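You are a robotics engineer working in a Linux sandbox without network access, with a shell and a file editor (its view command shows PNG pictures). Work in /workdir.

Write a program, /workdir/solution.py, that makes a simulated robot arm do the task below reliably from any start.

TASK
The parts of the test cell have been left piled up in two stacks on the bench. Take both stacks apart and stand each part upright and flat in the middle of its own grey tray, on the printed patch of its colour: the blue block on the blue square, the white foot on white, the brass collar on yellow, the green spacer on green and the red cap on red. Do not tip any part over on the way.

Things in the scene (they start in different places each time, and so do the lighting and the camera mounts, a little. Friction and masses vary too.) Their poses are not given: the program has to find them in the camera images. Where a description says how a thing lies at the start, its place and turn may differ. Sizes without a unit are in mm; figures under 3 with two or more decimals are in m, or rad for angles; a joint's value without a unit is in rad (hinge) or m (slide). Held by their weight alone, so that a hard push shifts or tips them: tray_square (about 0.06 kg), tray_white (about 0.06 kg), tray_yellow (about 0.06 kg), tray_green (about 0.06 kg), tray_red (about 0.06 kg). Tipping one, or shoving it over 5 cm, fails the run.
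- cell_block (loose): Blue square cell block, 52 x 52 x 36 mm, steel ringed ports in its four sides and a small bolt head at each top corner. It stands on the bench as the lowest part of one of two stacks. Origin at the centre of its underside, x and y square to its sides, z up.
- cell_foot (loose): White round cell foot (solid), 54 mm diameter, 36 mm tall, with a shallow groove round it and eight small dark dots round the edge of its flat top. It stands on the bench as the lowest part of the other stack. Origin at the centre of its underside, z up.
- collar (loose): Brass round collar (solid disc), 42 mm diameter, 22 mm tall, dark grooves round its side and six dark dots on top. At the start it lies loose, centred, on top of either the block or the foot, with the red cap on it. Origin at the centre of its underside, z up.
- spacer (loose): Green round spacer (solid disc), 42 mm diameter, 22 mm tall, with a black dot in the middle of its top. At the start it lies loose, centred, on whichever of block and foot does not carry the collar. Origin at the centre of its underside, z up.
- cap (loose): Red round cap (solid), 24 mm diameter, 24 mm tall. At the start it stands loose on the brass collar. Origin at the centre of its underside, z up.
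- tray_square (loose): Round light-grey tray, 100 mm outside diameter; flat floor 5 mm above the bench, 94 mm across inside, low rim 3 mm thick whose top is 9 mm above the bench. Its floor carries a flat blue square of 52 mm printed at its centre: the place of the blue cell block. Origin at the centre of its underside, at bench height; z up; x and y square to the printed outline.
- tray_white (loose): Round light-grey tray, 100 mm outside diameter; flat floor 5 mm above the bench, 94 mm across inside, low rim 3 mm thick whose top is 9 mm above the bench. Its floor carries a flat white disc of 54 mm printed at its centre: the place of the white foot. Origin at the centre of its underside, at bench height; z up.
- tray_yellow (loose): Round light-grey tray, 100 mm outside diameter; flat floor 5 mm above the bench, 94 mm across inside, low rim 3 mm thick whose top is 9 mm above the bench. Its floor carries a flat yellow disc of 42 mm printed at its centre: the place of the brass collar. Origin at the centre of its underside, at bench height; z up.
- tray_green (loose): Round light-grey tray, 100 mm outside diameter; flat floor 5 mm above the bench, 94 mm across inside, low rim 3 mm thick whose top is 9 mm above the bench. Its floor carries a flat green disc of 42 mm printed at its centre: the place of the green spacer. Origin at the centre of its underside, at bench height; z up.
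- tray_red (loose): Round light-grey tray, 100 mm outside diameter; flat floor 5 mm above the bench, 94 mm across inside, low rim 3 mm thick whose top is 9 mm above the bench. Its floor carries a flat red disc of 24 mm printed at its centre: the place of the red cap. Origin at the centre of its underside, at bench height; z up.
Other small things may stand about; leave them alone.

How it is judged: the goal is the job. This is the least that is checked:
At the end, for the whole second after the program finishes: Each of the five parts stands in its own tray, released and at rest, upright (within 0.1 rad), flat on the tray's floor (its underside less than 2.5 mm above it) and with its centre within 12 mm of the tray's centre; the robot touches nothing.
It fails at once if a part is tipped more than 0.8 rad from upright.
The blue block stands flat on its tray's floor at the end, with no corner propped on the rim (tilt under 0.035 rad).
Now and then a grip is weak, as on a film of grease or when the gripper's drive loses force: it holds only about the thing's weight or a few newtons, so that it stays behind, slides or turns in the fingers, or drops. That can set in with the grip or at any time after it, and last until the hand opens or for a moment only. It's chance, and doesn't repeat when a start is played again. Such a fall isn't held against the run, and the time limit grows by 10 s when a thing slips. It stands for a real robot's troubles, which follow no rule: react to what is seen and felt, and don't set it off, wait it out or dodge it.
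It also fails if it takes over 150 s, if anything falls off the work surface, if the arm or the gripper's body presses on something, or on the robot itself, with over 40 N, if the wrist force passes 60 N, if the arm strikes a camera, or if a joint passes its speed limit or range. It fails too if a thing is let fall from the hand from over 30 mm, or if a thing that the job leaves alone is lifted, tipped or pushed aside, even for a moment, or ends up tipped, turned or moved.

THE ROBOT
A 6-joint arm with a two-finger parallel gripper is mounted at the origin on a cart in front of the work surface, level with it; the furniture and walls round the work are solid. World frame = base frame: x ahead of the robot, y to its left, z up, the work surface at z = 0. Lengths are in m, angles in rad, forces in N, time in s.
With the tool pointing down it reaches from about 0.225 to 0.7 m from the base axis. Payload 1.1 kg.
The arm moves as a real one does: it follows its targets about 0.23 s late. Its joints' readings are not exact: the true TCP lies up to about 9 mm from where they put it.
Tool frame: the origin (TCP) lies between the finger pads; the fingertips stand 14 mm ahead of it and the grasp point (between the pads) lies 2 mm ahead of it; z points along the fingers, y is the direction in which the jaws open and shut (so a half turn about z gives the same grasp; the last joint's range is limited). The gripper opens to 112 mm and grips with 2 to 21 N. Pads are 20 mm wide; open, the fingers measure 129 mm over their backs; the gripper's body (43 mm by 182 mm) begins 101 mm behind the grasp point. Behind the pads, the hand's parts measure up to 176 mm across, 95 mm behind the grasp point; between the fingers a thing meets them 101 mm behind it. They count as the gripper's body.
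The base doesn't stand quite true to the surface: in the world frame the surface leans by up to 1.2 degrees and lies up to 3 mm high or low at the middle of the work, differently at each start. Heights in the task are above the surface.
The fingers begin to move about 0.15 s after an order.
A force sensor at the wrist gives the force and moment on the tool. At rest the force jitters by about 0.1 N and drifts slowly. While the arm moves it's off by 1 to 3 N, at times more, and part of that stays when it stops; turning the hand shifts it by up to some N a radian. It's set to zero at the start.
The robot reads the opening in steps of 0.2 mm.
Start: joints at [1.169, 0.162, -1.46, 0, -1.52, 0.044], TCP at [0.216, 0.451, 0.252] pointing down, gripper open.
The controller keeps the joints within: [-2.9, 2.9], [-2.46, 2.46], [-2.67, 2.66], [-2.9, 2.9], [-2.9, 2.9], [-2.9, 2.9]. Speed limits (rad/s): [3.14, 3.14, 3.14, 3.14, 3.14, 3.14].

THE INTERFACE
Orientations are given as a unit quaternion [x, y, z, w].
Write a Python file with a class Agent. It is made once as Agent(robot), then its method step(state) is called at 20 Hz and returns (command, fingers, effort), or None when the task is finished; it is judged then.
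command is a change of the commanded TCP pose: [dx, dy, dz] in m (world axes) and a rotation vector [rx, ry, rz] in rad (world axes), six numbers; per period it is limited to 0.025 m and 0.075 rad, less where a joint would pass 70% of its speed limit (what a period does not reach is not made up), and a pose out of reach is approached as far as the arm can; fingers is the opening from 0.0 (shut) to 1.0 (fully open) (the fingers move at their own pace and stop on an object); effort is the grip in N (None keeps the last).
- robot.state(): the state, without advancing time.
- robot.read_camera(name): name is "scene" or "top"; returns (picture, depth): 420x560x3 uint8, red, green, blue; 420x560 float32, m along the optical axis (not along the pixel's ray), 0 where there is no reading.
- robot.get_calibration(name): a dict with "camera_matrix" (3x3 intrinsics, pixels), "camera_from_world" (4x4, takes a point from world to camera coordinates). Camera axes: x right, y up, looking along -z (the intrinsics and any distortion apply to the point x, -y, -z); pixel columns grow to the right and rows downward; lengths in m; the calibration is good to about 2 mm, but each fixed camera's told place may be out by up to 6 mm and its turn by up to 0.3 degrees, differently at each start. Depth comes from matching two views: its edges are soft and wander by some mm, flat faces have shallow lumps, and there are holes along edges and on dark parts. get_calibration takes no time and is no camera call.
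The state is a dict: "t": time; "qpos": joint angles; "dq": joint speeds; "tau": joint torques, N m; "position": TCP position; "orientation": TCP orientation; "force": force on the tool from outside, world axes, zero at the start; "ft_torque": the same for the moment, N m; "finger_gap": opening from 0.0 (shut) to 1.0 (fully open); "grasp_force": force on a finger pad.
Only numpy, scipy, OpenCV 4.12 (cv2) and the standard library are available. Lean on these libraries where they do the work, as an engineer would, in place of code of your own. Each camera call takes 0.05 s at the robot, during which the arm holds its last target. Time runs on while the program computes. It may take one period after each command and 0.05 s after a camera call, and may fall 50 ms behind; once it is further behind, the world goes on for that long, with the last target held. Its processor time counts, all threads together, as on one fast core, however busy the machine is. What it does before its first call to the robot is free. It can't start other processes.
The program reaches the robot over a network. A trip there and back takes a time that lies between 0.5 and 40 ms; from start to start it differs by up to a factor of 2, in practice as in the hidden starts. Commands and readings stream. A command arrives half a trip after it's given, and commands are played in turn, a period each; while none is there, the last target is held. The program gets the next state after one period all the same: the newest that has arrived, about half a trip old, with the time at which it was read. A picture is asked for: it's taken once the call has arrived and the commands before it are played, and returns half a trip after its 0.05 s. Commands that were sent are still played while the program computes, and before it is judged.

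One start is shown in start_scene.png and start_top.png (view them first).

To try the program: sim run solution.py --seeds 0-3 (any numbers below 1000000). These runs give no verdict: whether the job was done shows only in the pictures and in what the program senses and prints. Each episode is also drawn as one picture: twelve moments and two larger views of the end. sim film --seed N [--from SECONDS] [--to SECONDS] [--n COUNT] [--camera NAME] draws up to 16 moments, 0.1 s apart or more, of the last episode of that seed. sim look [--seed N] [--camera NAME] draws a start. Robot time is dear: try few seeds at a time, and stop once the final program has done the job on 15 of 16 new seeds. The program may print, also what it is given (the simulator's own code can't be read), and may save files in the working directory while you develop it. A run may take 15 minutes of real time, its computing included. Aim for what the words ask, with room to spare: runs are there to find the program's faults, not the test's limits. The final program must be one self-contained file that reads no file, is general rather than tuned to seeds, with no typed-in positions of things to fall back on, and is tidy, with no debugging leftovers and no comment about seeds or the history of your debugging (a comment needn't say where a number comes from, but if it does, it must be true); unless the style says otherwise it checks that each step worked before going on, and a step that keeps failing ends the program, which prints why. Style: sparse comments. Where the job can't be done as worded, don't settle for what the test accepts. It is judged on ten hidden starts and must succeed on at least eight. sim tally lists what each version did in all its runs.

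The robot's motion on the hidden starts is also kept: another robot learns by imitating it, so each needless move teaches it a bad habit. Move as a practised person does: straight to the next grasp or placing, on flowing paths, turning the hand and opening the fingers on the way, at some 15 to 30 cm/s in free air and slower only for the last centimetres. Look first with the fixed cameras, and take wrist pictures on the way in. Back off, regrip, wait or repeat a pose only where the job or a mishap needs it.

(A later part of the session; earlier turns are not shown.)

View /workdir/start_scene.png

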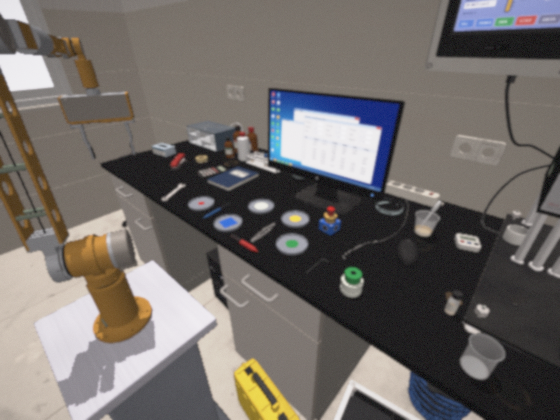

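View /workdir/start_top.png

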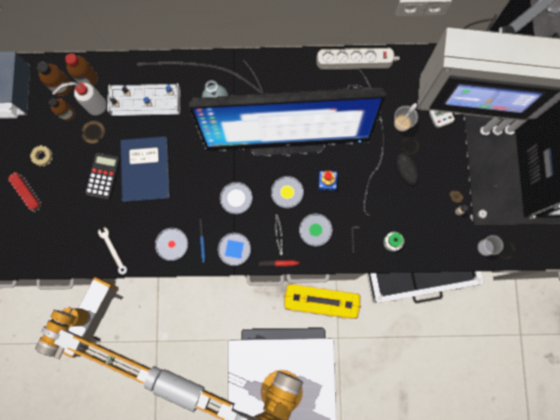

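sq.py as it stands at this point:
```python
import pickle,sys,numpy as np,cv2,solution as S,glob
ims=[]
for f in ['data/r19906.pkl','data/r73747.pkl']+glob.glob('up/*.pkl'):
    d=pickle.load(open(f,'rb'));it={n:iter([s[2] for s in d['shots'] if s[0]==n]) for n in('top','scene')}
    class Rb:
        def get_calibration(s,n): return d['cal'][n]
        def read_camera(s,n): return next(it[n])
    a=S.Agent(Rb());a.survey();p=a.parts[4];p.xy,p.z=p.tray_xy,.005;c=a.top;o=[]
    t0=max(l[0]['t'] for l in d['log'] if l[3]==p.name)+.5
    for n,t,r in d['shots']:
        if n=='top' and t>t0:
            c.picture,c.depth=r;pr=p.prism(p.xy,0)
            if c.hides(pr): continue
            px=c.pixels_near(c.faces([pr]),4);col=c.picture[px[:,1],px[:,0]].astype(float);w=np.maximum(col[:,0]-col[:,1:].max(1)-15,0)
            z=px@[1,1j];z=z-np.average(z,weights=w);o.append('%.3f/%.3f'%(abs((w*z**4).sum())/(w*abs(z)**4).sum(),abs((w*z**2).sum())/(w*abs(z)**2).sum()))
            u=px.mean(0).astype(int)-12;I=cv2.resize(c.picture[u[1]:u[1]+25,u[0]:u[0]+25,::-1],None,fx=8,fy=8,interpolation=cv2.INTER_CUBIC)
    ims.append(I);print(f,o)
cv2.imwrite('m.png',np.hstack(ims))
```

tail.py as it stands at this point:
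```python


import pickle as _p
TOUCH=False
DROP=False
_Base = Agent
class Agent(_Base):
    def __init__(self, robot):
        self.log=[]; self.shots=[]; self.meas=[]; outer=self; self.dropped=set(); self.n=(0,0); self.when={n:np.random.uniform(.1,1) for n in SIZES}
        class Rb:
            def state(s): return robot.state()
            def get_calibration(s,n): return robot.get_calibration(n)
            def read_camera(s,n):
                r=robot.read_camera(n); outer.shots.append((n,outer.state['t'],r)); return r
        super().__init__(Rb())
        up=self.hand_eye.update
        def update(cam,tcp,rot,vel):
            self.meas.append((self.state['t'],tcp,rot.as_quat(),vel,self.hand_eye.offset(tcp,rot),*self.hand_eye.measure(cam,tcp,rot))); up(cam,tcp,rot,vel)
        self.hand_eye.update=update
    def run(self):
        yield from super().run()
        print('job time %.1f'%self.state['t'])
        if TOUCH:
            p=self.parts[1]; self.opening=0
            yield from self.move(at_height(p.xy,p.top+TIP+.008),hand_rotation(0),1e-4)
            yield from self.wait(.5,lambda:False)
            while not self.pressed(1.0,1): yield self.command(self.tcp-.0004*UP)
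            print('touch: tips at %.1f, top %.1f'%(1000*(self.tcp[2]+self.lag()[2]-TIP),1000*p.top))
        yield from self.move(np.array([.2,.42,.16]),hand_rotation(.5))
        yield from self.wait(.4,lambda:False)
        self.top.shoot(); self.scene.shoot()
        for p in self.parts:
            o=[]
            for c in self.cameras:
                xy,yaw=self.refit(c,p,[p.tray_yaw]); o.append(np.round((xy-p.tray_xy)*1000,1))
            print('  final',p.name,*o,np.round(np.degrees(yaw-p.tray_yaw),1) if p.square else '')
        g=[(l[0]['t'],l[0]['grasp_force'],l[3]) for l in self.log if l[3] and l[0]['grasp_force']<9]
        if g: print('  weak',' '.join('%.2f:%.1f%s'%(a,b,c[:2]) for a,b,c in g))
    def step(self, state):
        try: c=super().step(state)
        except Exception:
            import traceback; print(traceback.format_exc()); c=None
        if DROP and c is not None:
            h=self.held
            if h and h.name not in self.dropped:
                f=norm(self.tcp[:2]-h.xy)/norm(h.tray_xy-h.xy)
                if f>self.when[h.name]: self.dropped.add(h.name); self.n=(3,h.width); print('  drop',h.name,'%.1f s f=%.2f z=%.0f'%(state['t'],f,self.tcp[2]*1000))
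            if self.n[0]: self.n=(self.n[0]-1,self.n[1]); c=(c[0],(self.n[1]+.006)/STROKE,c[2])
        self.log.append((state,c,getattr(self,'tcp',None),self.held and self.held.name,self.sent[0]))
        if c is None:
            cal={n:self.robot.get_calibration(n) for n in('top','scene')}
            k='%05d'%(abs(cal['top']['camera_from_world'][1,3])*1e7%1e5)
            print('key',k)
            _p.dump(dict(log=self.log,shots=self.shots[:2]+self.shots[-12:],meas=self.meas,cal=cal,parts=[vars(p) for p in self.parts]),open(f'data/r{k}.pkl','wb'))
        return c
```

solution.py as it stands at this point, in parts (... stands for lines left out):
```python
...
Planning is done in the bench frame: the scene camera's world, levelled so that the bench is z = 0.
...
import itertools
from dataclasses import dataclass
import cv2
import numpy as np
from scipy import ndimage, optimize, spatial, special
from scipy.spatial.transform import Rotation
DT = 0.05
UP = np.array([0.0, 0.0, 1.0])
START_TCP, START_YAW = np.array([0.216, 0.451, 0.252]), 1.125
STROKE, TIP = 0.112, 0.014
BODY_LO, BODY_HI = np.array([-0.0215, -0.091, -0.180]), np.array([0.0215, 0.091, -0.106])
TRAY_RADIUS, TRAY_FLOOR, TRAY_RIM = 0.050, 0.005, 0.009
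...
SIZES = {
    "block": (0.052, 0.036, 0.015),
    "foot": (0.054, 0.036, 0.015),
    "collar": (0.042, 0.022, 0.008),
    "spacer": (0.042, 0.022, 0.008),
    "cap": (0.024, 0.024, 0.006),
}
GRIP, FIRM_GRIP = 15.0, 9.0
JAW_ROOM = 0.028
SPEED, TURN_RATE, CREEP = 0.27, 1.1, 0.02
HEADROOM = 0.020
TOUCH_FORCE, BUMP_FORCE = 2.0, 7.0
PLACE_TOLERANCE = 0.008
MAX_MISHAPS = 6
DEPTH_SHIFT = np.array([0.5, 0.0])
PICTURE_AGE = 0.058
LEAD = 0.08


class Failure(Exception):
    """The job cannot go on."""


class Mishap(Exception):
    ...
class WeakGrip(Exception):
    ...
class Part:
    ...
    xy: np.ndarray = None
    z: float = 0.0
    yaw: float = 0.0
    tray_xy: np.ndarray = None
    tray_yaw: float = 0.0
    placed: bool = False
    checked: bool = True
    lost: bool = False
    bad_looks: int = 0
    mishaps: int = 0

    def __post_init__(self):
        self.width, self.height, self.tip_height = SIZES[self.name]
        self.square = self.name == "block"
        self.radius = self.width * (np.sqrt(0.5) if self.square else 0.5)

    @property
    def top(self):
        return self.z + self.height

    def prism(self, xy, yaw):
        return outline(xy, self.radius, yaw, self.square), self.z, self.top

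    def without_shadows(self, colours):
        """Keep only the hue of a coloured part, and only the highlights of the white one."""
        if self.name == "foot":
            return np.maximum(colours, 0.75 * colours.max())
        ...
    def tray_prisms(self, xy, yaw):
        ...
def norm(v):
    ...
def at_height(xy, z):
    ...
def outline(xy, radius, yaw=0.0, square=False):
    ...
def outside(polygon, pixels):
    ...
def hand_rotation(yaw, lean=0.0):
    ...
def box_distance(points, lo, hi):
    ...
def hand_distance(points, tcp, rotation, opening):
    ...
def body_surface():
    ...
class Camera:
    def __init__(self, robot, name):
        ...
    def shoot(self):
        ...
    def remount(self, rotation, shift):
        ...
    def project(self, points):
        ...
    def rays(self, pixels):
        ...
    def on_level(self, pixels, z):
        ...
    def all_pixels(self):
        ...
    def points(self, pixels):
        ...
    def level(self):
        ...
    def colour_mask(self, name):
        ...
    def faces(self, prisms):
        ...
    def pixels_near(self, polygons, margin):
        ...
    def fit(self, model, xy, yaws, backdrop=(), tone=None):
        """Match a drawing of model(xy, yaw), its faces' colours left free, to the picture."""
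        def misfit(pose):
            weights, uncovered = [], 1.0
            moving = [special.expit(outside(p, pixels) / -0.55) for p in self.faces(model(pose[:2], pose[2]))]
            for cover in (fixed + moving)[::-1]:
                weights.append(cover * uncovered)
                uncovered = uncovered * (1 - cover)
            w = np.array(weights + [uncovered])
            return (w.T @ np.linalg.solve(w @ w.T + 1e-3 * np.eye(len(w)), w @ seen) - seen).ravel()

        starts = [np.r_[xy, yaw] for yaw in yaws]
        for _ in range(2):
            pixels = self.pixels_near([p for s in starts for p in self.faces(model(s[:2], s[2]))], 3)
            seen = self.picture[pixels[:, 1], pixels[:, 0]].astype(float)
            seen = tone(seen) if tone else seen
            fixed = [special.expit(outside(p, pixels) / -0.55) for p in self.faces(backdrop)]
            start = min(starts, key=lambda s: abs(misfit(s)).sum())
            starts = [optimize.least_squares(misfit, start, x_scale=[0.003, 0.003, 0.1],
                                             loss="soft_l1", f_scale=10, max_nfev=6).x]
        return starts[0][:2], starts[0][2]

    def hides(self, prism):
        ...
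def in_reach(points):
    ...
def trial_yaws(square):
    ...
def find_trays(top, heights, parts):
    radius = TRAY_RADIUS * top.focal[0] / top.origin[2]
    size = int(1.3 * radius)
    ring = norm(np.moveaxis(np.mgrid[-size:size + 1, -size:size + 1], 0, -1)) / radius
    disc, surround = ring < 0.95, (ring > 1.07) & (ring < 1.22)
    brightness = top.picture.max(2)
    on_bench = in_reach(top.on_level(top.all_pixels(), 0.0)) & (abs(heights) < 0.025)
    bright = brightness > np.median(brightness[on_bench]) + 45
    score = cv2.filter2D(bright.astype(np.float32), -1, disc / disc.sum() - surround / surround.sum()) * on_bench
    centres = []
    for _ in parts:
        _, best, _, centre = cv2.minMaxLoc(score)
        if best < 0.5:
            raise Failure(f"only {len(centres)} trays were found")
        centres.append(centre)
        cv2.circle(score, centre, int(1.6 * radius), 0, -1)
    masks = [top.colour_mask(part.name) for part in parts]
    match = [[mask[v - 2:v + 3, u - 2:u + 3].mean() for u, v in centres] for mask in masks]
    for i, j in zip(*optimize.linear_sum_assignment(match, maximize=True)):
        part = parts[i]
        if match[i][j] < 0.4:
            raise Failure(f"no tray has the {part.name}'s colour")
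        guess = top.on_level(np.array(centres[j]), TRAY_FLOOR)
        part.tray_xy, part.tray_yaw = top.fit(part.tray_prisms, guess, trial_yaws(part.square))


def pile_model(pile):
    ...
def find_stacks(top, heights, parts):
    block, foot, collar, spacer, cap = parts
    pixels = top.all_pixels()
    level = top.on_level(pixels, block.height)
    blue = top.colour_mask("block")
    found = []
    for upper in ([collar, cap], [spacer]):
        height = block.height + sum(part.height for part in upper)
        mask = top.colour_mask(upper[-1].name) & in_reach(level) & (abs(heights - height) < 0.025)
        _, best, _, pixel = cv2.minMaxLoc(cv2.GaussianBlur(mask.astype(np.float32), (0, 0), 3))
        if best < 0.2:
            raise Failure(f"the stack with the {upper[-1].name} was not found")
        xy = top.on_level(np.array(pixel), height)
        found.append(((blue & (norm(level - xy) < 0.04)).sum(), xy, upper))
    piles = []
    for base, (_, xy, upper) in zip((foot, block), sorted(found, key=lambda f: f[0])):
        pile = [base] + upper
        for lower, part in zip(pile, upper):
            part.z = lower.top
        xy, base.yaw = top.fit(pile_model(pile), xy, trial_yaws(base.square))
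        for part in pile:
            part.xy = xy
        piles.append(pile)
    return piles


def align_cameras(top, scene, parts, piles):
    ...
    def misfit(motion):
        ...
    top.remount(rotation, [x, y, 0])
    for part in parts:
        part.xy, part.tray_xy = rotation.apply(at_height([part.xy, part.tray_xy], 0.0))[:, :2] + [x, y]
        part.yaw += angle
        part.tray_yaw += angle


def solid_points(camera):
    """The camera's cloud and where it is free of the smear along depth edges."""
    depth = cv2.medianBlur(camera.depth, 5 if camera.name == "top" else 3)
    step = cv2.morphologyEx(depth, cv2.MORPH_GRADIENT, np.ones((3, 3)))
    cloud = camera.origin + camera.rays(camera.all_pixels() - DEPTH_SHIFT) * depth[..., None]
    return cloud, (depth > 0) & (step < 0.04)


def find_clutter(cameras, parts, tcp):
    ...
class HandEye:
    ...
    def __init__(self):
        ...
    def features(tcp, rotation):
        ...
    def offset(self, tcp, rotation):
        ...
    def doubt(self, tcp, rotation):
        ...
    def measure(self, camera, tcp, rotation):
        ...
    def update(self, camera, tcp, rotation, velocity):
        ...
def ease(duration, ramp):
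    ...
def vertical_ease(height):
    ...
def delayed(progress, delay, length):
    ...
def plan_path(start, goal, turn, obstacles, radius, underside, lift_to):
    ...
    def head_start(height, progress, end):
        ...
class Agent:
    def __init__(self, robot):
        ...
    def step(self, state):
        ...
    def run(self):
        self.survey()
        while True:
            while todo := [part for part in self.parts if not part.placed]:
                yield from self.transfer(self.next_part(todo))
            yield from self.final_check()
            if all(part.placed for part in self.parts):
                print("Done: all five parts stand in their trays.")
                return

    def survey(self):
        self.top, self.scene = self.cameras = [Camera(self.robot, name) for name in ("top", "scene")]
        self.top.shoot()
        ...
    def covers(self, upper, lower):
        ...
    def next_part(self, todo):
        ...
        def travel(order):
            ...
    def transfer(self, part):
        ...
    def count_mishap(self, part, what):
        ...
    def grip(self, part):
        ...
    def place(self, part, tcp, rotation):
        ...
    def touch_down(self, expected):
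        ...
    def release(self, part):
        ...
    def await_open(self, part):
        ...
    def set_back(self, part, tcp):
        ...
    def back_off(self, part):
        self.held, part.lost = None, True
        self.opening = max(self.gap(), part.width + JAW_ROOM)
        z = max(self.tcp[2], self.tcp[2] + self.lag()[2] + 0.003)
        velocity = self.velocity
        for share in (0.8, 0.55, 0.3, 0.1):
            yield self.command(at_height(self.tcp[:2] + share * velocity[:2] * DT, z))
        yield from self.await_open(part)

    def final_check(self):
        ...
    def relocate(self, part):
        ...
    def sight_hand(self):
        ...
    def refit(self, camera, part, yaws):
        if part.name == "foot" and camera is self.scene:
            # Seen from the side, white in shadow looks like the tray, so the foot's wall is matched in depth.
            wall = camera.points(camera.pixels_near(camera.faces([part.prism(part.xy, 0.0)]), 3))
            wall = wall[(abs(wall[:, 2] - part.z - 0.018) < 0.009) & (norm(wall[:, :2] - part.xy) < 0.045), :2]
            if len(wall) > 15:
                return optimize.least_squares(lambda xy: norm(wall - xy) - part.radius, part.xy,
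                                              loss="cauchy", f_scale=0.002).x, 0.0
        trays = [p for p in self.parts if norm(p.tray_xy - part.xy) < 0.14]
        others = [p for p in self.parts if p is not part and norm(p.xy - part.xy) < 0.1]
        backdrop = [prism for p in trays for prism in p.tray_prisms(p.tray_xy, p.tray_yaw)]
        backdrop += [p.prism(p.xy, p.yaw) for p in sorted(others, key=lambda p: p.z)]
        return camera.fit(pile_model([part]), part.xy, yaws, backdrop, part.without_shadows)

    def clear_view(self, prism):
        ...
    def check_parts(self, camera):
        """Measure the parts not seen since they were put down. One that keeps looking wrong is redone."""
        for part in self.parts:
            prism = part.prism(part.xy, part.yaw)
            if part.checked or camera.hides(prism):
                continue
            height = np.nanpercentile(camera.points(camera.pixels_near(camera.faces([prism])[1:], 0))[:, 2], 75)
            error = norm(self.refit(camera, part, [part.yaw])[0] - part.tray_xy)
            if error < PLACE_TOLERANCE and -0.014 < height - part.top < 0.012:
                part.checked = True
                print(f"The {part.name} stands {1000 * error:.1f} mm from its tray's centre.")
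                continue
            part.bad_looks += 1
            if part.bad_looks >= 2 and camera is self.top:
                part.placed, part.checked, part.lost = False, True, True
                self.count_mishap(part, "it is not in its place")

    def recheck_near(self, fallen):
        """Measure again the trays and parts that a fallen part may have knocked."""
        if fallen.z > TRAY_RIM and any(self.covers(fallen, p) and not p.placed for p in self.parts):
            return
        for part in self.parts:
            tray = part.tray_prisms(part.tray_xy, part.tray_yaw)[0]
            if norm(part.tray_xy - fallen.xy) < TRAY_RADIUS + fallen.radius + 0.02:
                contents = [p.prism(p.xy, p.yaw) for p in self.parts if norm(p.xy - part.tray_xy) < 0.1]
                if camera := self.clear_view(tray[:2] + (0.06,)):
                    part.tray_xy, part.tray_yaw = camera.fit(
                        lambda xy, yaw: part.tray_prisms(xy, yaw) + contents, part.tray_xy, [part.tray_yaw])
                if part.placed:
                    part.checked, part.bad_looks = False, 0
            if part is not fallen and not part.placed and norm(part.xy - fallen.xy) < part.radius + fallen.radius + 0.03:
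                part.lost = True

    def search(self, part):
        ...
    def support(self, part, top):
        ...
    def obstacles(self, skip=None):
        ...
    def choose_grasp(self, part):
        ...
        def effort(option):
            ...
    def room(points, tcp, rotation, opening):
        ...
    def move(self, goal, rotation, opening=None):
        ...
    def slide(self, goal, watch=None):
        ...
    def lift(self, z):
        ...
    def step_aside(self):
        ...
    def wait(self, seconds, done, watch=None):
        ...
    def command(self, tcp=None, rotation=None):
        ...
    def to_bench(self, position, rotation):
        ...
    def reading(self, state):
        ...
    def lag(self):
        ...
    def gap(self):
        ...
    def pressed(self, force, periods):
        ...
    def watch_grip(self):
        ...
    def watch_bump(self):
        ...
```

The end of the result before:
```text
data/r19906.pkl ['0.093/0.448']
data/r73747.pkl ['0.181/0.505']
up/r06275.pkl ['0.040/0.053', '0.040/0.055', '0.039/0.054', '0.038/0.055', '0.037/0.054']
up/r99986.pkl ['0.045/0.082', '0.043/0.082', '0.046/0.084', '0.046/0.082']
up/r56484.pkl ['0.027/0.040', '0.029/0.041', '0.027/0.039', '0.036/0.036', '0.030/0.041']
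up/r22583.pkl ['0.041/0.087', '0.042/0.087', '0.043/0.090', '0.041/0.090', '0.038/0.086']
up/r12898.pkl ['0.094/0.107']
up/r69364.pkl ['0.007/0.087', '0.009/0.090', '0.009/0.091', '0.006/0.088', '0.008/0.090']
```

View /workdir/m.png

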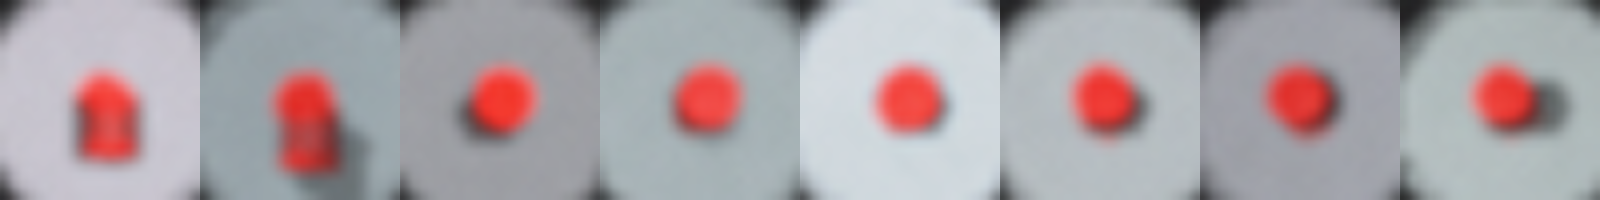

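```bash
cd /workdir; python3 - <<'E'
s=open('solution.py').read()
def rep(a,b):
    global s
    assert s.count(a)==1,a
    s=s.replace(a,b)
rep("""            starts = [optimize.least_squares(misfit, start, x_scale=[0.003, 0.003, 0.1],
                                             loss="soft_l1", f_scale=10, max_nfev=6).x]
        return starts[0][:2], starts[0][2]
""","""            result = optimize.least_squares(misfit, start, x_scale=[0.003, 0.003, 0.1],
                                            loss="soft_l1", f_scale=10, max_nfev=6)
            starts = [result.x]
        return result.x[:2], result.x[2], result.cost / len(pixels)
""")
rep('''left free, to the picture."""''','''left free, to the picture.

        Returns the best xy and yaw, and the misfit that remains per pixel.
        """''')
rep("part.tray_xy, part.tray_yaw = top","part.tray_xy, part.tray_yaw, _ = top")
rep("xy, base.yaw = top","xy, base.yaw, _ = top")
rep("part.tray_xy, part.tray_yaw = camera","part.tray_xy, part.tray_yaw, _ = camera")
rep("backdrop, part.without_shadows)\n","backdrop, part.without_shadows)[:2]\n")
open('solution.py','w').write(s)
q=open('sq.py').read()
i=q.index("            px=");j=q.index("            u=px")
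q=q[:i]+"""            px=c.pixels_near(c.faces([pr]),4);bd=p.tray_prisms(p.tray_xy,0);row=[]
            xy=c.on_level(px[c.colour_mask('cap')[px[:,1],px[:,0]]].mean(0),.02)
            for tone in (p.without_shadows,None):
                r1=c.fit(S.pile_model([p]),xy,[0],bd,tone);r2=c.fit(lambda xy,yaw:[(S.outline(xy,.017,yaw,True),p.z+.01,p.z+.02)],xy,S.trial_yaws(True),bd,tone)
                row+=[r1[2],r2[2],r2[2]/r1[2]]
            o=np.round(row,2)
"""+q[j:]
open('sq.py','w').write(q)
E
python3 sq.py
```

```text
data/r19906.pkl [ 78.87  74.76   0.95 144.94 117.81   0.81]
data/r73747.pkl [ 59.52  73.23   1.23 208.18 246.23   1.18]
up/r06275.pkl [  5.    50.27  10.06  91.74 140.03   1.53]
up/r99986.pkl [11.3  49.37  4.37 55.15 99.5   1.8 ]
up/r56484.pkl [  7.39  41.69   5.64  43.97 113.74   2.59]
up/r22583.pkl [ 15.34  52.32   3.41 111.   177.69   1.6 ]
up/r12898.pkl [ 19.7   52.85   2.68  81.55 136.     1.67]
up/r69364.pkl [ 15.83  50.99   3.22 281.43 333.58   1.19]
```

```bash
cd /workdir; python3 - <<'E'
s=open('solution.py').read()
def rep(a,b):
    global s
    assert s.count(a)==1,a
    s=s.replace(a,b)
rep("""    lost: bool = False
""","""    lost: bool = False
    fell: bool = False
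    tipped: bool = False
""")
rep("""        self.held, part.lost = None, True
""","""        self.held, part.lost, part.fell = None, True, True
""")
rep("""            if part.checked or camera.hides(prism):
                continue
""","""            # Only the cap is as tall lying as standing; it takes the view from above to tell which.
            may_lie = part.fell and part.width == part.height
            if part.checked or (may_lie and camera is not self.top) or camera.hides(prism):
                continue
""")
rep("""                part.checked = True
                print(f"The {part.name} stands {1000 * error:.1f} mm from its tray's centre.")
""","""                part.checked, part.tipped = True, may_lie and lies_on_side(camera, part)
                print(f"The {part.name} is {1000 * error:.1f} mm from its tray's centre.")
""")
rep("""def solid_points(camera):""","""def lies_on_side(top, part):
    \"\"\"Whether a round part in its tray looks square from above.\"\"\"
    def lying(xy, yaw):
        return [(outline(xy, np.sqrt(2) * part.radius, yaw, True), part.z + 0.4 * part.height, part.z + 0.8 * part.height)]

    tray = part.tray_prisms(part.tray_xy, part.tray_yaw)
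    as_round = top.fit(pile_model([part]), part.xy, [0.0], tray, part.without_shadows)[2]
    as_square = top.fit(lying, part.xy, trial_yaws(True), tray, part.without_shadows)[2]
    return as_square < 1.8 * as_round


def solid_points(camera):""")
rep("""            if all(part.placed for part in self.parts):
                print("Done: all five parts stand in their trays.")
                return
""","""            if all(part.placed for part in self.parts):
                break
        for part in self.parts:
            if part.tipped:
                raise Failure(f"the {part.name} seems to lie on its side after its fall")
        print("Done: all five parts stand in their trays.")
""")
open('solution.py','w').write(s)
E
sed -n '440,900p' solution.py; awk 'length>120' solution.py
```

```text
    """Overlapping rise, crossing and descent. Returns the TCP's positions and the crossing's progress."""
    span = norm(goal[:2] - start[:2])
    s = np.linspace(0, 1, int(span / 0.004) + 3)
    line = start[:2] + s[:, None] * (goal - start)[:2]
    near = spatial.distance.cdist(line, obstacles[:, :2]) < radius + 0.012
    floor = np.where(near, obstacles[:, 2], 0).max(1, initial=TRAY_RIM) + underside
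    wanted = floor + HEADROOM
    wanted[[0, -1]] = np.maximum(wanted[[0, -1]], [max(start[2], lift_to + 0.01), goal[2]])
    floor[s * span < 0.01] = np.maximum(floor[s * span < 0.01], lift_to - 0.004)
    hull = spatial.ConvexHull(np.r_[np.c_[s, wanted], [[0, -1], [1, -1]]]).vertices
    hull = np.sort(hull[hull < len(s)])
    cruise = np.interp(s, s[hull], wanted[hull])
    across = ease(max(np.hypot(span, cruise[0] - cruise[-1]) / SPEED, turn / TURN_RATE) + 0.5, 0.5)
    rise, fall = cruise[0] - start[2], cruise[-1] - goal[2]

    def head_start(height, progress, end):
        """Periods by which the vertical move must lead so as to clear what stands near that end."""
        vertical = vertical_ease(height)
        away = abs(progress - end) * max(span, radius * turn)
        spare = np.interp(progress, s, cruise - floor) - np.minimum(0.004 + 0.5 * away, 0.6 * HEADROOM)
        for lead in range(len(vertical)):
            short = height * (1 - delayed(vertical[lead:], 0, len(progress)))
            if np.all((short <= spare) | (away < 0.002)):
                return lead
        return len(vertical)

    before, after = head_start(rise, across, 0), head_start(fall, across[::-1], 1) + 1
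    length = max(before + len(across) + after, len(vertical_ease(rise)), len(vertical_ease(fall)))
    progress = delayed(across, before, length)
    z = ndimage.gaussian_filter1d(np.interp(progress, s, cruise), 1.5, mode="nearest")
    z -= (z[0] - start[2]) * (1 - delayed(vertical_ease(rise), 0, length))
    z -= (z[-1] - goal[2]) * (1 - delayed(vertical_ease(fall), 1, length))[::-1]
    return at_height(start[:2] + progress[:, None] * (goal - start)[:2], z), progress


class Agent:
    def __init__(self, robot):
        self.robot = robot
        self.parts = [Part(name) for name in SIZES]
        self.hand_eye = HandEye()
        self.sent = START_TCP, hand_rotation(START_YAW)
        self.opening = STROKE
        self.catch_up = np.zeros(3)
        self.velocity = np.zeros(3)
        self.forces = [0.0] * 12
        self.held = None
        self.script = self.run()

    def step(self, state):
        self.state = state
        self.forces = self.forces[1:] + [state["force"][2]]
        try:
            return next(self.script, None)
        except Failure as failure:
            print(f"Stopped: {failure}.")
            return None

    # The job

    def run(self):
        self.survey()
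        while True:
            while todo := [part for part in self.parts if not part.placed]:
                yield from self.transfer(self.next_part(todo))
            yield from self.final_check()
            if all(part.placed for part in self.parts):
                break
        for part in self.parts:
            if part.tipped:
                raise Failure(f"the {part.name} seems to lie on its side after its fall")
        print("Done: all five parts stand in their trays.")

    def survey(self):
        self.top, self.scene = self.cameras = [Camera(self.robot, name) for name in ("top", "scene")]
        self.top.shoot()
        self.scene.shoot()
        self.top.level()
        self.base_rotation, self.base_shift = self.scene.level()
        self.tcp, self.rotation = self.to_bench(*self.sent)
        heights = solid_points(self.top)[0][..., 2]
        find_trays(self.top, heights, self.parts)
        piles = find_stacks(self.top, heights, self.parts)
        align_cameras(self.top, self.scene, self.parts, piles)
        self.clutter = find_clutter(self.cameras, self.parts, self.tcp)

    def covers(self, upper, lower):
        return upper.z > lower.z + 0.01 and norm(upper.xy - lower.xy) < upper.radius + lower.radius - 0.01

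    def next_part(self, todo):
        """The first part of the order that has the least empty travel."""
        def travel(order):
            stops = [self.tcp[:2]] + [part.tray_xy for part in order]
            return sum(norm(part.xy - stop) for part, stop in zip(order, stops))

        orders = [order for order in itertools.permutations(todo)
                  if not any(self.covers(later, earlier) for earlier, later in itertools.combinations(order, 2))]
        return min(orders, key=travel)[0]

    def transfer(self, part):
        while not part.placed:
            if part.lost:
                yield from self.relocate(part)
            pick, place = self.choose_grasp(part)
            try:
                yield from self.move(*pick, part.width + JAW_ROOM)
                while not part.placed:
                    yield from self.grip(part)
                    try:
                        yield from self.place(part, *place)
                    except WeakGrip:
                        self.count_mishap(part, "the grip is weak")
                        yield from self.set_back(part, pick[0])
            except Mishap as mishap:
                yield from self.back_off(part)
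                self.count_mishap(part, mishap)

    def count_mishap(self, part, what):
        part.mishaps += 1
        print(f"{self.state['t']:.1f} s, {part.name}: {what}.")
        if part.mishaps > MAX_MISHAPS:
            raise Failure(f"moving the {part.name} has gone wrong {part.mishaps} times")

    def grip(self, part):
        yield from self.wait(1.0, lambda: norm(self.lag()) + norm(self.catch_up) < 0.005, self.watch_bump)
        self.opening = 0.0
        yield self.command()
        self.sight_hand()
        if not all(p.checked for p in self.parts):
            self.top.shoot()
            self.check_parts(self.top)
        yield from self.wait(1.2, lambda: self.gap() < part.width + 0.002)
        yield from self.wait(0.2, lambda: self.state["grasp_force"] > FIRM_GRIP)
        if abs(self.gap() - part.width) > 0.005:
            raise Mishap(f"the jaws closed to {1000 * self.gap():.0f} mm")
        self.held = part

    def place(self, part, tcp, rotation):
        if not (yield from self.move(tcp + 0.002 * UP, rotation)):
            yield from self.touch_down(tcp[2])
        yield from self.release(part)
        part.xy, part.z, part.yaw = part.tray_xy, TRAY_FLOOR, part.tray_yaw
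        self.sight_hand()
        self.check_parts(self.scene)
        part.placed, part.checked, part.bad_looks = True, False, 0
        yield from self.await_open(part)

    def touch_down(self, expected):
        while self.tcp[2] > expected - 0.02:
            yield self.command(self.tcp - CREEP * DT * UP)
            self.watch_grip()
            close = self.tcp[2] + self.lag()[2] < expected + 0.004
            if self.pressed(TOUCH_FORCE, 1 if close else 3):
                return
        raise Mishap("nothing was felt under the part")

    def release(self, part):
        self.held = None
        self.opening = part.width + JAW_ROOM
        yield self.command(self.tcp + max(self.lag()[2], 0) * UP)

    def await_open(self, part):
        if not (yield from self.wait(2.0, lambda: self.gap() > part.width + 0.004)):
            raise Failure("the jaws do not open")

    def set_back(self, part, tcp):
        """Stand a weakly held part where it came from and let go, ready to grip it afresh."""
        if self.tcp[2] > tcp[2] + 0.002:
            yield from self.wait(0.5, lambda: self.lag()[2] > -0.003, self.watch_grip)
            yield from self.slide(tcp, self.watch_grip)
            yield from self.wait(0.6, lambda: self.lag()[2] < 0.002 or self.pressed(TOUCH_FORCE, 2), self.watch_grip)
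        yield from self.release(part)
        yield from self.await_open(part)
        yield self.command(tcp)

    def back_off(self, part):
        self.held, part.lost, part.fell = None, True, True
        self.opening = max(self.gap(), part.width + JAW_ROOM)
        z = max(self.tcp[2], self.tcp[2] + self.lag()[2] + 0.003)
        velocity = self.velocity
        for share in (0.8, 0.55, 0.3, 0.1):
            yield self.command(at_height(self.tcp[:2] + share * velocity[:2] * DT, z))
        yield from self.await_open(part)

    def final_check(self):
        yield from self.lift(0.11)
        for attempt in range(3):
            if attempt:
                yield from self.step_aside()
            for camera in self.cameras:
                camera.shoot()
                self.check_parts(camera)
            if all(part.checked for part in self.parts):
                return
        raise Failure("some parts were put down but cannot be seen to check them")

    def relocate(self, part):
        yield from self.lift(max(self.tcp[2], part.top + 0.045))
        for attempt in range(3):
            if attempt:
                yield from self.step_aside()
            for camera in self.cameras:
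                camera.shoot()
            if self.search(part):
                part.lost = False
                self.recheck_near(part)
                return
        raise Failure(f"the {part.name} cannot be found standing upright")

    # Looking

    def sight_hand(self):
        """Take a scene picture and learn from it where the hand really is."""
        before = self.state
        self.scene.shoot()
        after = self.state = self.robot.state()
        interval = max(after["t"] - before["t"], DT)
        back = PICTURE_AGE / interval
        (tcp0, rotation0), (tcp1, rotation1) = self.reading(before), self.reading(after)
        rotation = Rotation.from_rotvec((rotation0 * rotation1.inv()).as_rotvec() * back) * rotation1
        old = self.hand_eye.offset(self.tcp, self.rotation)
        self.hand_eye.update(self.scene, tcp1 + back * (tcp0 - tcp1), rotation, (tcp1 - tcp0) / interval)
        self.catch_up += self.hand_eye.offset(self.tcp, self.rotation) - old

    def refit(self, camera, part, yaws):
        if part.name == "foot" and camera is self.scene:
            # Seen from the side, white in shadow looks like the tray, so the foot's wall is matched in depth.
            wall = camera.points(camera.pixels_near(camera.faces([part.prism(part.xy, 0.0)]), 3))
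            wall = wall[(abs(wall[:, 2] - part.z - 0.018) < 0.009) & (norm(wall[:, :2] - part.xy) < 0.045), :2]
            if len(wall) > 15:
                return optimize.least_squares(lambda xy: norm(wall - xy) - part.radius, part.xy,
                                              loss="cauchy", f_scale=0.002).x, 0.0
        trays = [p for p in self.parts if norm(p.tray_xy - part.xy) < 0.14]
        others = [p for p in self.parts if p is not part and norm(p.xy - part.xy) < 0.1]
        backdrop = [prism for p in trays for prism in p.tray_prisms(p.tray_xy, p.tray_yaw)]
        backdrop += [p.prism(p.xy, p.yaw) for p in sorted(others, key=lambda p: p.z)]
        return camera.fit(pile_model([part]), part.xy, yaws, backdrop, part.without_shadows)[:2]

    def clear_view(self, prism):
        return next((camera for camera in self.cameras if not camera.hides(prism)), None)

    def check_parts(self, camera):
        """Measure the parts not seen since they were put down. One that keeps looking wrong is redone."""
        for part in self.parts:
            prism = part.prism(part.xy, part.yaw)
            # Only the cap is as tall lying as standing; it takes the view from above to tell which.
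            may_lie = part.fell and part.width == part.height
            if part.checked or (may_lie and camera is not self.top) or camera.hides(prism):
                continue
            height = np.nanpercentile(camera.points(camera.pixels_near(camera.faces([prism])[1:], 0))[:, 2], 75)
            error = norm(self.refit(camera, part, [part.yaw])[0] - part.tray_xy)
            if error < PLACE_TOLERANCE and -0.014 < height - part.top < 0.012:
                part.checked, part.tipped = True, may_lie and lies_on_side(camera, part)
                print(f"The {part.name} is {1000 * error:.1f} mm from its tray's centre.")
                continue
            part.bad_looks += 1
            if part.bad_looks >= 2 and camera is self.top:
                part.placed, part.checked, part.lost = False, True, True
                self.count_mishap(part, "it is not in its place")

    def recheck_near(self, fallen):
        """Measure again the trays and parts that a fallen part may have knocked."""
        if fallen.z > TRAY_RIM and any(self.covers(fallen, p) and not p.placed for p in self.parts):
            return
        for part in self.parts:
            tray = part.tray_prisms(part.tray_xy, part.tray_yaw)[0]
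            if norm(part.tray_xy - fallen.xy) < TRAY_RADIUS + fallen.radius + 0.02:
                contents = [p.prism(p.xy, p.yaw) for p in self.parts if norm(p.xy - part.tray_xy) < 0.1]
                if camera := self.clear_view(tray[:2] + (0.06,)):
                    part.tray_xy, part.tray_yaw, _ = camera.fit(
                        lambda xy, yaw: part.tray_prisms(xy, yaw) + contents, part.tray_xy, [part.tray_yaw])
                if part.placed:
                    part.checked, part.bad_looks = False, 0
            if part is not fallen and not part.placed and norm(part.xy - fallen.xy) < part.radius + fallen.radius + 0.03:
                part.lost = True

    def search(self, part):
        """Find a part wherever it has come to rest, in the latest pictures."""
        clutter = spatial.cKDTree(self.clutter)
        clouds = []
        for camera in self.cameras:
            cloud, solid = solid_points(camera)
            cloud = cloud[solid & camera.colour_mask(part.name) & (cloud[..., 2] > 0.6 * part.height)]
            cloud = cloud[(cloud[:, 0] > 0.25) & (norm(cloud[:, :2]) < 0.8) & (cloud[:, 2] < 0.095)]
            clouds.append(cloud[(clutter.query(cloud)[0] > 0.01)
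                                & (hand_distance(cloud, self.tcp, self.rotation, self.gap()) > 0.012)])
        cloud = np.vstack(clouds)
        if len(cloud) < 12:
            return False
        crowd = spatial.cKDTree(cloud).query_ball_point(cloud, part.radius, return_length=True)
        cloud = cloud[norm(cloud - cloud[crowd.argmax()]) < 1.7 * part.radius]
        if len(cloud) < 12:
            return False
        top = np.percentile(cloud[:, 2], 85)
        part.xy = cloud[cloud[:, 2] > top - 0.006, :2].mean(0)
        part.z = self.support(part, top)
        camera = self.clear_view(part.prism(part.xy, part.yaw))
        if camera is None:
            return False
        part.xy, part.yaw = self.refit(camera, part, trial_yaws(part.square))
        part.z = self.support(part, top)
        return top < part.top + 0.013

    def support(self, part, top):
        """The height of what a part stands on, given roughly how high its top is."""
        to_tray = min(norm(p.tray_xy - part.xy) for p in self.parts)
        levels = [TRAY_FLOOR if to_tray < TRAY_RADIUS + part.radius else 0.0]
        levels += [p.top for p in self.parts if p is not part and norm(p.xy - part.xy) < p.radius + 0.005]
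        return min(levels, key=lambda z: abs(z + part.height - top))

    # Planning

    def obstacles(self, skip=None):
        points = [self.clutter]
        for part in self.parts:
            points.append(at_height(outline(part.tray_xy, TRAY_RADIUS), TRAY_FLOOR))
            if part is not skip:
                points.append(at_height(outline(part.xy, part.radius), part.top))
        return np.vstack(points)

    def choose_grasp(self, part):
        """The least turned and leaning pair of poses that keeps the hand clear of everything."""
        lift = part.tip_height + TIP
        pick, place = at_height(part.xy, part.z + lift), at_height(part.tray_xy, TRAY_FLOOR + lift)
        # At these yaws the scene camera sees both a side and an end of the gripper's body.
        liked = [np.arctan2(*(p - self.scene.origin)[1::-1]) - np.pi / 4 for p in (pick, place)]
        if part.square:
            quarters = np.pi / 2 * np.arange(-2, 2)
            yaws = itertools.product(*[yaw % (np.pi / 2) + quarters for yaw in (part.yaw, part.tray_yaw)])
        else:
            steps = np.arange(-6, 7) * np.pi / 12
            yaws = itertools.product(liked[0] + steps, liked[1] + steps[4:-4])
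        options = [(a, b, lean) for a, b in yaws if max(abs(a), abs(b)) < 1.65 for lean in (0, 0.12, 0.24, 0.36)]
        now = self.rotation.as_euler("ZYX")[0]

        def effort(option):
            a, b, lean = option
            turning = (abs(a - now) + abs(a - b)) * (1.5 if part.square else 0.4)
            return turning + abs(a - liked[0]) + abs(b - liked[1]) + 4 * lean

        points = self.obstacles(skip=part)
        tall, low = points[points[:, 2] > 0.1], points[points[:, 2] <= 0.1]
        opening = part.width + JAW_ROOM
        best = -np.inf, None
        for a, b, lean in sorted(options, key=effort):
            poses = (pick, hand_rotation(a, lean)), (place, hand_rotation(b, lean))
            room = min(self.room(low, *pose, opening) for pose in poses) - 0.005
            for start, end in (((self.tcp, self.rotation), poses[0]), poses):
                turn = (end[1] * start[1].inv()).as_rotvec()
                for s in (0.25, 0.5, 0.75, 1.0):
                    rotation = Rotation.from_rotvec(s * turn) * start[1]
                    room = min(room, self.room(tall, start[0] + s * (end[0] - start[0]), rotation, opening) - 0.016)
            if room >= 0:
                return poses
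            best = max(best, (room, poses), key=lambda option: option[0])
        if best[0] < -0.008:
            raise Failure(f"there is no room for the hand at the {part.name}")
        return best[1]

    @staticmethod
    def room(points, tcp, rotation, opening):
        points = points[norm(points[:, :2] - tcp[:2]) < 0.13]
        return hand_distance(points, tcp, rotation, opening).min(initial=1.0)

    # Moving

    def move(self, goal, rotation, opening=None):
        """Go over everything to the goal. Returns True if a held part touches down on the way."""
        part, first = self.held, self.rotation
        turn = (rotation * first.inv()).as_rotvec()
        radius = max(self.opening, opening or 0, part.width if part else 0) / 2 + 0.012
        points = self.obstacles(skip=part)
        swing = np.arctan2(goal[1], goal[0]) - np.arctan2(self.tcp[1], self.tcp[0])
        path, progress = plan_path(self.tcp, goal, max(norm(turn), abs(turn[2] - swing)), points[points[:, 2] < 0.1],
                                   radius, TIP + (part.tip_height if part else 0.002), part.top + TIP if part else 0.0)
        path[1:-1] += LEAD * (path[2:] - path[:-2]) / (2 * DT)
        for i, (tcp, s) in enumerate(zip(path, progress)):
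            left = len(path) - 1 - i
            if opening and s > 0.15:
                self.opening = opening
            yield self.command(tcp, Rotation.from_rotvec(s * turn) * first)
            if part:
                self.watch_grip()
                if self.state["grasp_force"] < FIRM_GRIP and norm(tcp[:2] - part.xy) < 0.008 and s < 0.5:
                    raise WeakGrip
                if s > 0.99 and self.pressed(2 * TOUCH_FORCE, 2):
                    return True
            elif opening and s > 0.99:
                self.watch_bump()
            if left in (9, 0) and self.hand_eye.doubt(goal, rotation) > (0.004 if left else 0.0015):
                self.sight_hand()
        return False

    def slide(self, goal, watch=None):
        start = self.tcp
        for s in vertical_ease(norm(goal - start)):
            yield self.command(start + s * (goal - start))
            if watch:
                watch()

    def lift(self, z):
        if z > self.tcp[2] + 0.002:
            yield from self.slide(at_height(self.tcp[:2], z))
        yield from self.wait(0.8, lambda: norm(self.lag()) < 0.006)

    def step_aside(self):
        """Swing the arm towards the middle of the bench and beyond, out of the cameras' way."""
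        bearing = np.arctan2(self.tcp[1], self.tcp[0])
        bearing += 0.45 if bearing < 0.45 else -0.9
        yield from self.move(np.array([0.45 * np.cos(bearing), 0.45 * np.sin(bearing), 0.16]), hand_rotation(0.0))
        yield from self.wait(0.8, lambda: norm(self.lag()) < 0.006)

    def wait(self, seconds, done, watch=None):
        for _ in range(int(seconds / DT)):
            if done():
                return True
            yield self.command()
            if watch:
                watch()
        return done()

    def command(self, tcp=None, rotation=None):
        tcp = self.tcp if tcp is None else tcp
        self.tcp, self.velocity = tcp, (tcp - self.tcp) / DT
        self.rotation = self.rotation if rotation is None else rotation
        self.catch_up *= 0.7
        to_base = self.base_rotation.inv()
        target = to_base.apply(tcp - self.hand_eye.offset(tcp, self.rotation) + self.catch_up - self.base_shift)
        shift = target - self.sent[0]
        turn = (to_base * self.rotation * self.sent[1].inv()).as_rotvec()
        shift, turn = shift / max(1, norm(shift) / 0.022), turn / max(1, norm(turn) / 0.07)
        self.sent = self.sent[0] + shift, Rotation.from_rotvec(turn) * self.sent[1]
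        return np.r_[shift, turn], self.opening / STROKE, GRIP

    # Feeling

    def to_bench(self, position, rotation):
        return self.base_rotation.apply(position) + self.base_shift, self.base_rotation * rotation

    def reading(self, state):
        return self.to_bench(np.array(state["position"]), Rotation.from_quat(state["orientation"]))

    def lag(self):
        return self.state["position"] - self.sent[0]

    def gap(self):
        return self.state["finger_gap"] * STROKE

    def pressed(self, force, periods):
        return min(self.forces[-periods:]) - np.median(self.forces[:-3]) > force

    def watch_grip(self):
        if self.gap() < self.held.width - 0.007:
            raise Mishap("the part slipped out of the jaws")

    def watch_bump(self):
        if self.pressed(BUMP_FORCE, 1):
            raise Mishap("the fingers came down on something")
        return [(outline(xy, np.sqrt(2) * part.radius, yaw, True), part.z + 0.4 * part.height, part.z + 0.8 * part.height)]
            if part is not fallen and not part.placed and norm(part.xy - fallen.xy) < part.radius + fallen.radius + 0.03:
```

```bash
cd /workdir; python3 - <<'E'
s=open('solution.py').read()
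def rep(a,b):
    global s
    assert s.count(a)==1,a
    s=s.replace(a,b)
rep("""                yield from self.relocate(part)
            pick,""","""                yield from self.relocate(part)
                if part.at_home():
                    part.put_down()
                    return
            pick,""")
rep("""        part.xy, part.z, part.yaw = part.tray_xy, TRAY_FLOOR, part.tray_yaw
        self.sight_hand()
        self.check_parts(self.scene)
        part.placed, part.checked, part.bad_looks = True, False, 0
""","""        self.sight_hand()
        self.check_parts(self.scene)
        part.put_down()
""")
rep("""    def prism(self, xy, yaw):
""","""    def at_home(self):
        askew = self.square and abs(np.sin(2 * (self.yaw - self.tray_yaw))) > 0.15
        return norm(self.xy - self.tray_xy) < 0.004 and self.z == TRAY_FLOOR and not askew

    def put_down(self):
        self.xy, self.z, self.yaw = self.tray_xy, TRAY_FLOOR, self.tray_yaw
        self.placed, self.checked, self.bad_looks = True, False, 0

    def prism(self, xy, yaw):
""")
rep("""            close = self.tcp[2] + self.lag()[2] < expected + 0.004
            if self.pressed(TOUCH_FORCE, 1 if close else 3):
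                return
        raise Mishap("nothing was felt under the part")
""","""            above = self.tcp[2] + self.lag()[2] - expected
            # A weakly held part slides in the jaws instead of pushing back.
            if self.pressed(TOUCH_FORCE, 1 if above < 0.004 else 3) or above < -0.005:
                return
        raise Mishap("the hand did not come down to the tray")
""")
rep("""        return [(outline(xy, np.sqrt(2) * part.radius, yaw, True), part.z + 0.4 * part.height, part.z + 0.8 * part.height)]
""","""        shape = outline(xy, np.sqrt(2) * part.radius, yaw, True)
        return [(shape, part.z + 0.4 * part.height, part.z + 0.8 * part.height)]
""")
rep("""            if part is not fallen and not part.placed and norm(part.xy - fallen.xy) < part.radius + fallen.radius + 0.03:
""","""            apart = norm(part.xy - fallen.xy) - part.radius - fallen.radius
            if part is not fallen and not part.placed and apart < 0.03:
""")
rep('''Returns the TCP's positions and the crossing's progress."""''','''Returns the TCP's positions and the crossing's progress.

    The load is `radius` wide and hangs `underside` below the TCP; it leaves straight up as far as `lift_to`.
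    """''')
s=s.replace("The load is `radius` wide and hangs `underside` below the TCP; it leaves straight up as far as `lift_to`.","Hand and load reach `radius` around and `underside` below the TCP, which first goes straight up to `lift_to`.")
rep('"""Swing the arm towards the middle of the bench and beyond, out of the cameras\' way."""','"""Swing the arm out of the cameras\' way."""')
rep("DEPTH_SHIFT = np.array([0.5, 0.0])\nPICTURE_AGE = 0.058\nLEAD = 0.08","DEPTH_SHIFT = np.array([0.5, 0.0])  # pixels by which depth lies off colour\nPICTURE_AGE = 0.058  # seconds from a picture to the state read just after it\nLEAD = 0.08  # seconds of the arm's lag that the commands make up for")
open('solution.py','w').write(s)
E
cat solution.py tail.py > dev.py; sim run dev.py --seeds 8,13
cat > prof.py <<'E'
import pickle,sys,numpy as np,cv2
o=[]
for k in sys.argv[1:]:
    d=pickle.load(open(f'data/r{k}.pkl','rb'));t=np.array([l[0]['t'] for l in d['log']]);P=np.array([l[0]['position'] for l in d['log']]);g=np.array([l[0]['finger_gap'] for l in d['log']]);F=np.array([l[0]['force'][2] for l in d['log']])
    v=np.linalg.norm(P[2:]-P[:-2],axis=1)/(t[2:]-t[:-2]);im=np.full((420,1800,3),255,'u1')
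    for y in(0,100,200,300): cv2.line(im,(0,400-y),(1800,400-y),(200,200,200))
    for tt,y,c in((t[1:-1],v*1000,(0,0,255)),(t,P[:,2]*1000,(255,0,0)),(t,g*112,(0,160,0)),(t,F*10+330,(0,0,0))): cv2.polylines(im,[np.c_[tt*52,400-y].astype('i4')],False,c)
    o.append(im)
cv2.imwrite('m.png',np.vstack(o))
E
python3 prof.py 50307 99986
```

View /workdir/m.png

```text
seed 8: ran (35.58 s, 0.55 s of it while the program computed)
  peaks (forces smoothed over 0.04 s; joint_speed as a share of its limit): {'wrist_N': 7.24, 'joint_speed': 0.23}
  printed:
    The cap is 1.5 mm from its tray's centre.
    The spacer is 2.1 mm from its tray's centre.
    The collar is 0.8 mm from its tray's centre.
    The block is 1.3 mm from its tray's centre.
    The foot is 2.5 mm from its tray's centre.
    Done: all five parts stand in their trays.
    job time 30.0
      final block [ 1.  -0.9] [ 1.9 -1.7] 0.9
      final foot [ 0.9 -1.3] [ 2. -1.] 
      final collar [0.2 0.8] [1.1 0.3] 
      final spacer [ 1.6 -1.4] [2.9 1.6] 
      final cap [-0.1 -1.5] [ 0.4 -2.2] 
    key 50307
seed 13: ran (34.01 s, 0.53 s of it while the program computed)
  peaks (forces smoothed over 0.04 s; joint_speed as a share of its limit): {'wrist_N': 6.09, 'joint_speed': 0.39}
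  printed:
    The cap is 2.0 mm from its tray's centre.
    The collar is 1.2 mm from its tray's centre.
    The spacer is 1.1 mm from its tray's centre.
    The foot is 2.0 mm from its tray's centre.
    The block is 3.5 mm from its tray's centre.
    Done: all five parts stand in their trays.
    job time 28.4
      final block [-2.3 -2.9] [-1.8 -3.6] -0.1
      final foot [1.9 0.2] [0.7 2.4] 
      final collar [-0.3 -1.8] [ 1.1 -0.6] 
      final spacer [-1.  -0.3] [-1.  -1.1] 
      final cap [-0.4 -2.1] [-0.1 -2.9] 
    key 99986
seed 8 drawn, picture: /workdir/pics/film_36_8.png
seed 13 drawn, picture: /workdir/pics/film_36_13.png
2 run
```

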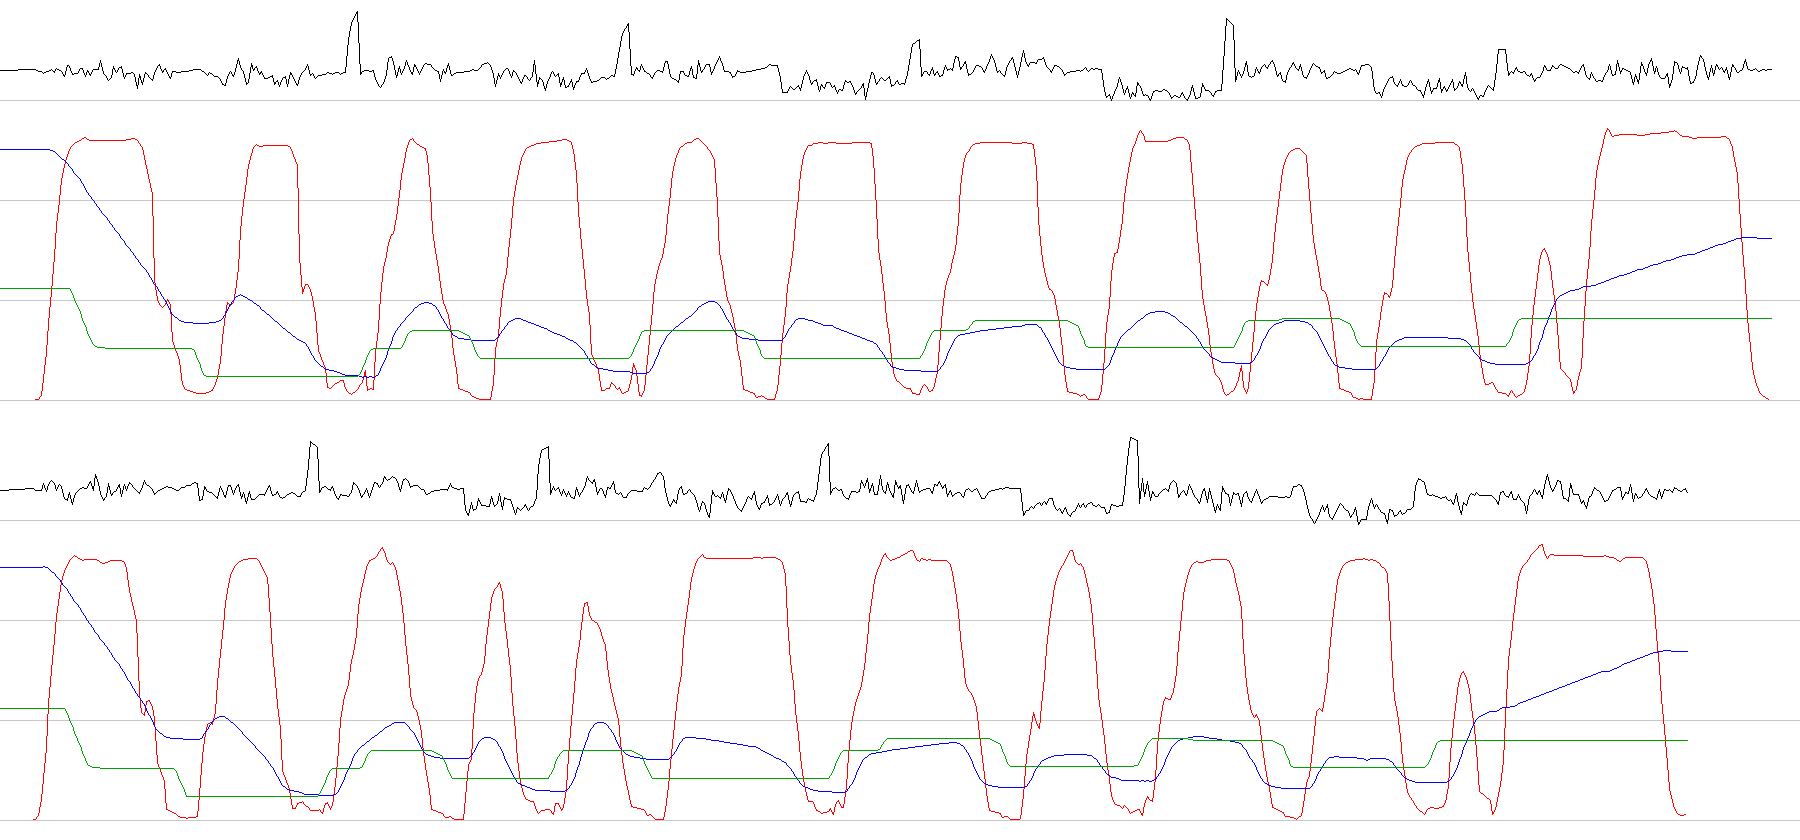

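```bash
cd /workdir; sim run solution.py --seeds 100-103; sim run solution.py --seeds 104-107
```

```text
seed 100: ran (35.5 s, 0.52 s of it while the program computed)
  peaks (forces smoothed over 0.04 s; joint_speed as a share of its limit): {'wrist_N': 7.23, 'joint_speed': 0.23}
  printed:
    The cap is 3.7 mm from its tray's centre.
    The collar is 3.1 mm from its tray's centre.
    The spacer is 1.7 mm from its tray's centre.
    21.4 s, foot: the grip is weak.
    The foot is 4.3 mm from its tray's centre.
    The block is 3.7 mm from its tray's centre.
    Done: all five parts stand in their trays.
seed 101: ran (30.82 s, 0.51 s of it while the program computed)
  peaks (forces smoothed over 0.04 s; joint_speed as a share of its limit): {'wrist_N': 7.97, 'joint_speed': 0.28}
  printed:
    The spacer is 2.5 mm from its tray's centre.
    The cap is 6.7 mm from its tray's centre.
    The collar is 5.3 mm from its tray's centre.
    The block is 4.2 mm from its tray's centre.
    The foot is 5.5 mm from its tray's centre.
    Done: all five parts stand in their trays.
seed 102: ran (29.33 s, 0.47 s of it while the program computed)
  peaks (forces smoothed over 0.04 s; joint_speed as a share of its limit): {'wrist_N': 10.32, 'joint_speed': 0.29}
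  printed:
    The spacer is 1.7 mm from its tray's centre.
    The cap is 4.0 mm from its tray's centre.
    The block is 2.8 mm from its tray's centre.
    The collar is 1.8 mm from its tray's centre.
    The foot is 3.4 mm from its tray's centre.
    Done: all five parts stand in their trays.
seed 103: ran (32.18 s, 0.53 s of it while the program computed)
  peaks (forces smoothed over 0.04 s; joint_speed as a share of its limit): {'wrist_N': 7.43, 'joint_speed': 0.28}
  printed:
    The cap is 3.6 mm from its tray's centre.
    The spacer is 3.8 mm from its tray's centre.
    The collar is 2.4 mm from its tray's centre.
    The foot is 4.8 mm from its tray's centre.
    The block is 4.2 mm from its tray's centre.
    Done: all five parts stand in their trays.
seed 100 drawn, picture: /workdir/pics/film_40_100.png
seed 101 drawn, picture: /workdir/pics/film_40_101.png
seed 102 drawn, picture: /workdir/pics/film_40_102.png
seed 103 drawn, picture: /workdir/pics/film_40_103.png
4 run
seed 104: ran (34.4 s, 0.49 s of it while the program computed)
  peaks (forces smoothed over 0.04 s; joint_speed as a share of its limit): {'wrist_N': 7.37, 'joint_speed': 0.32}
  printed:
    The cap is 2.7 mm from its tray's centre.
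    10.4 s, collar: the part slipped out of the jaws.
    The collar is 1.2 mm from its tray's centre.
    The foot is 2.3 mm from its tray's centre.
    The spacer is 1.2 mm from its tray's centre.
    The block is 2.2 mm from its tray's centre.
    Done: all five parts stand in their trays.
seed 105: ran (29.56 s, 0.47 s of it while the program computed)
  peaks (forces smoothed over 0.04 s; joint_speed as a share of its limit): {'wrist_N': 8.76, 'joint_speed': 0.25}
  printed:
    The spacer is 3.5 mm from its tray's centre.
    The cap is 4.9 mm from its tray's centre.
    The foot is 3.7 mm from its tray's centre.
    The collar is 0.9 mm from its tray's centre.
    The block is 3.0 mm from its tray's centre.
    Done: all five parts stand in their trays.
seed 106: ran (30.72 s, 0.5 s of it while the program computed)
  peaks (forces smoothed over 0.04 s; joint_speed as a share of its limit): {'wrist_N': 8.05, 'joint_speed': 0.19}
  printed:
    The cap is 2.8 mm from its tray's centre.
    The collar is 1.0 mm from its tray's centre.
    The spacer is 2.2 mm from its tray's centre.
    The block is 2.0 mm from its tray's centre.
    The foot is 3.3 mm from its tray's centre.
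    Done: all five parts stand in their trays.
seed 107: ran (29.07 s, 0.49 s of it while the program computed)
  peaks (forces smoothed over 0.04 s; joint_speed as a share of its limit): {'wrist_N': 8.35, 'joint_speed': 0.16}
  printed:
    The cap is 3.1 mm from its tray's centre.
    The spacer is 1.7 mm from its tray's centre.
    The collar is 1.5 mm from its tray's centre.
    The foot is 3.5 mm from its tray's centre.
    The block is 2.9 mm from its tray's centre.
    Done: all five parts stand in their trays.
seed 104 drawn, picture: /workdir/pics/film_44_104.png
seed 105 drawn, picture: /workdir/pics/film_44_105.png
seed 106 drawn, picture: /workdir/pics/film_44_106.png
seed 107 drawn, picture: /workdir/pics/film_44_107.png
4 run
```

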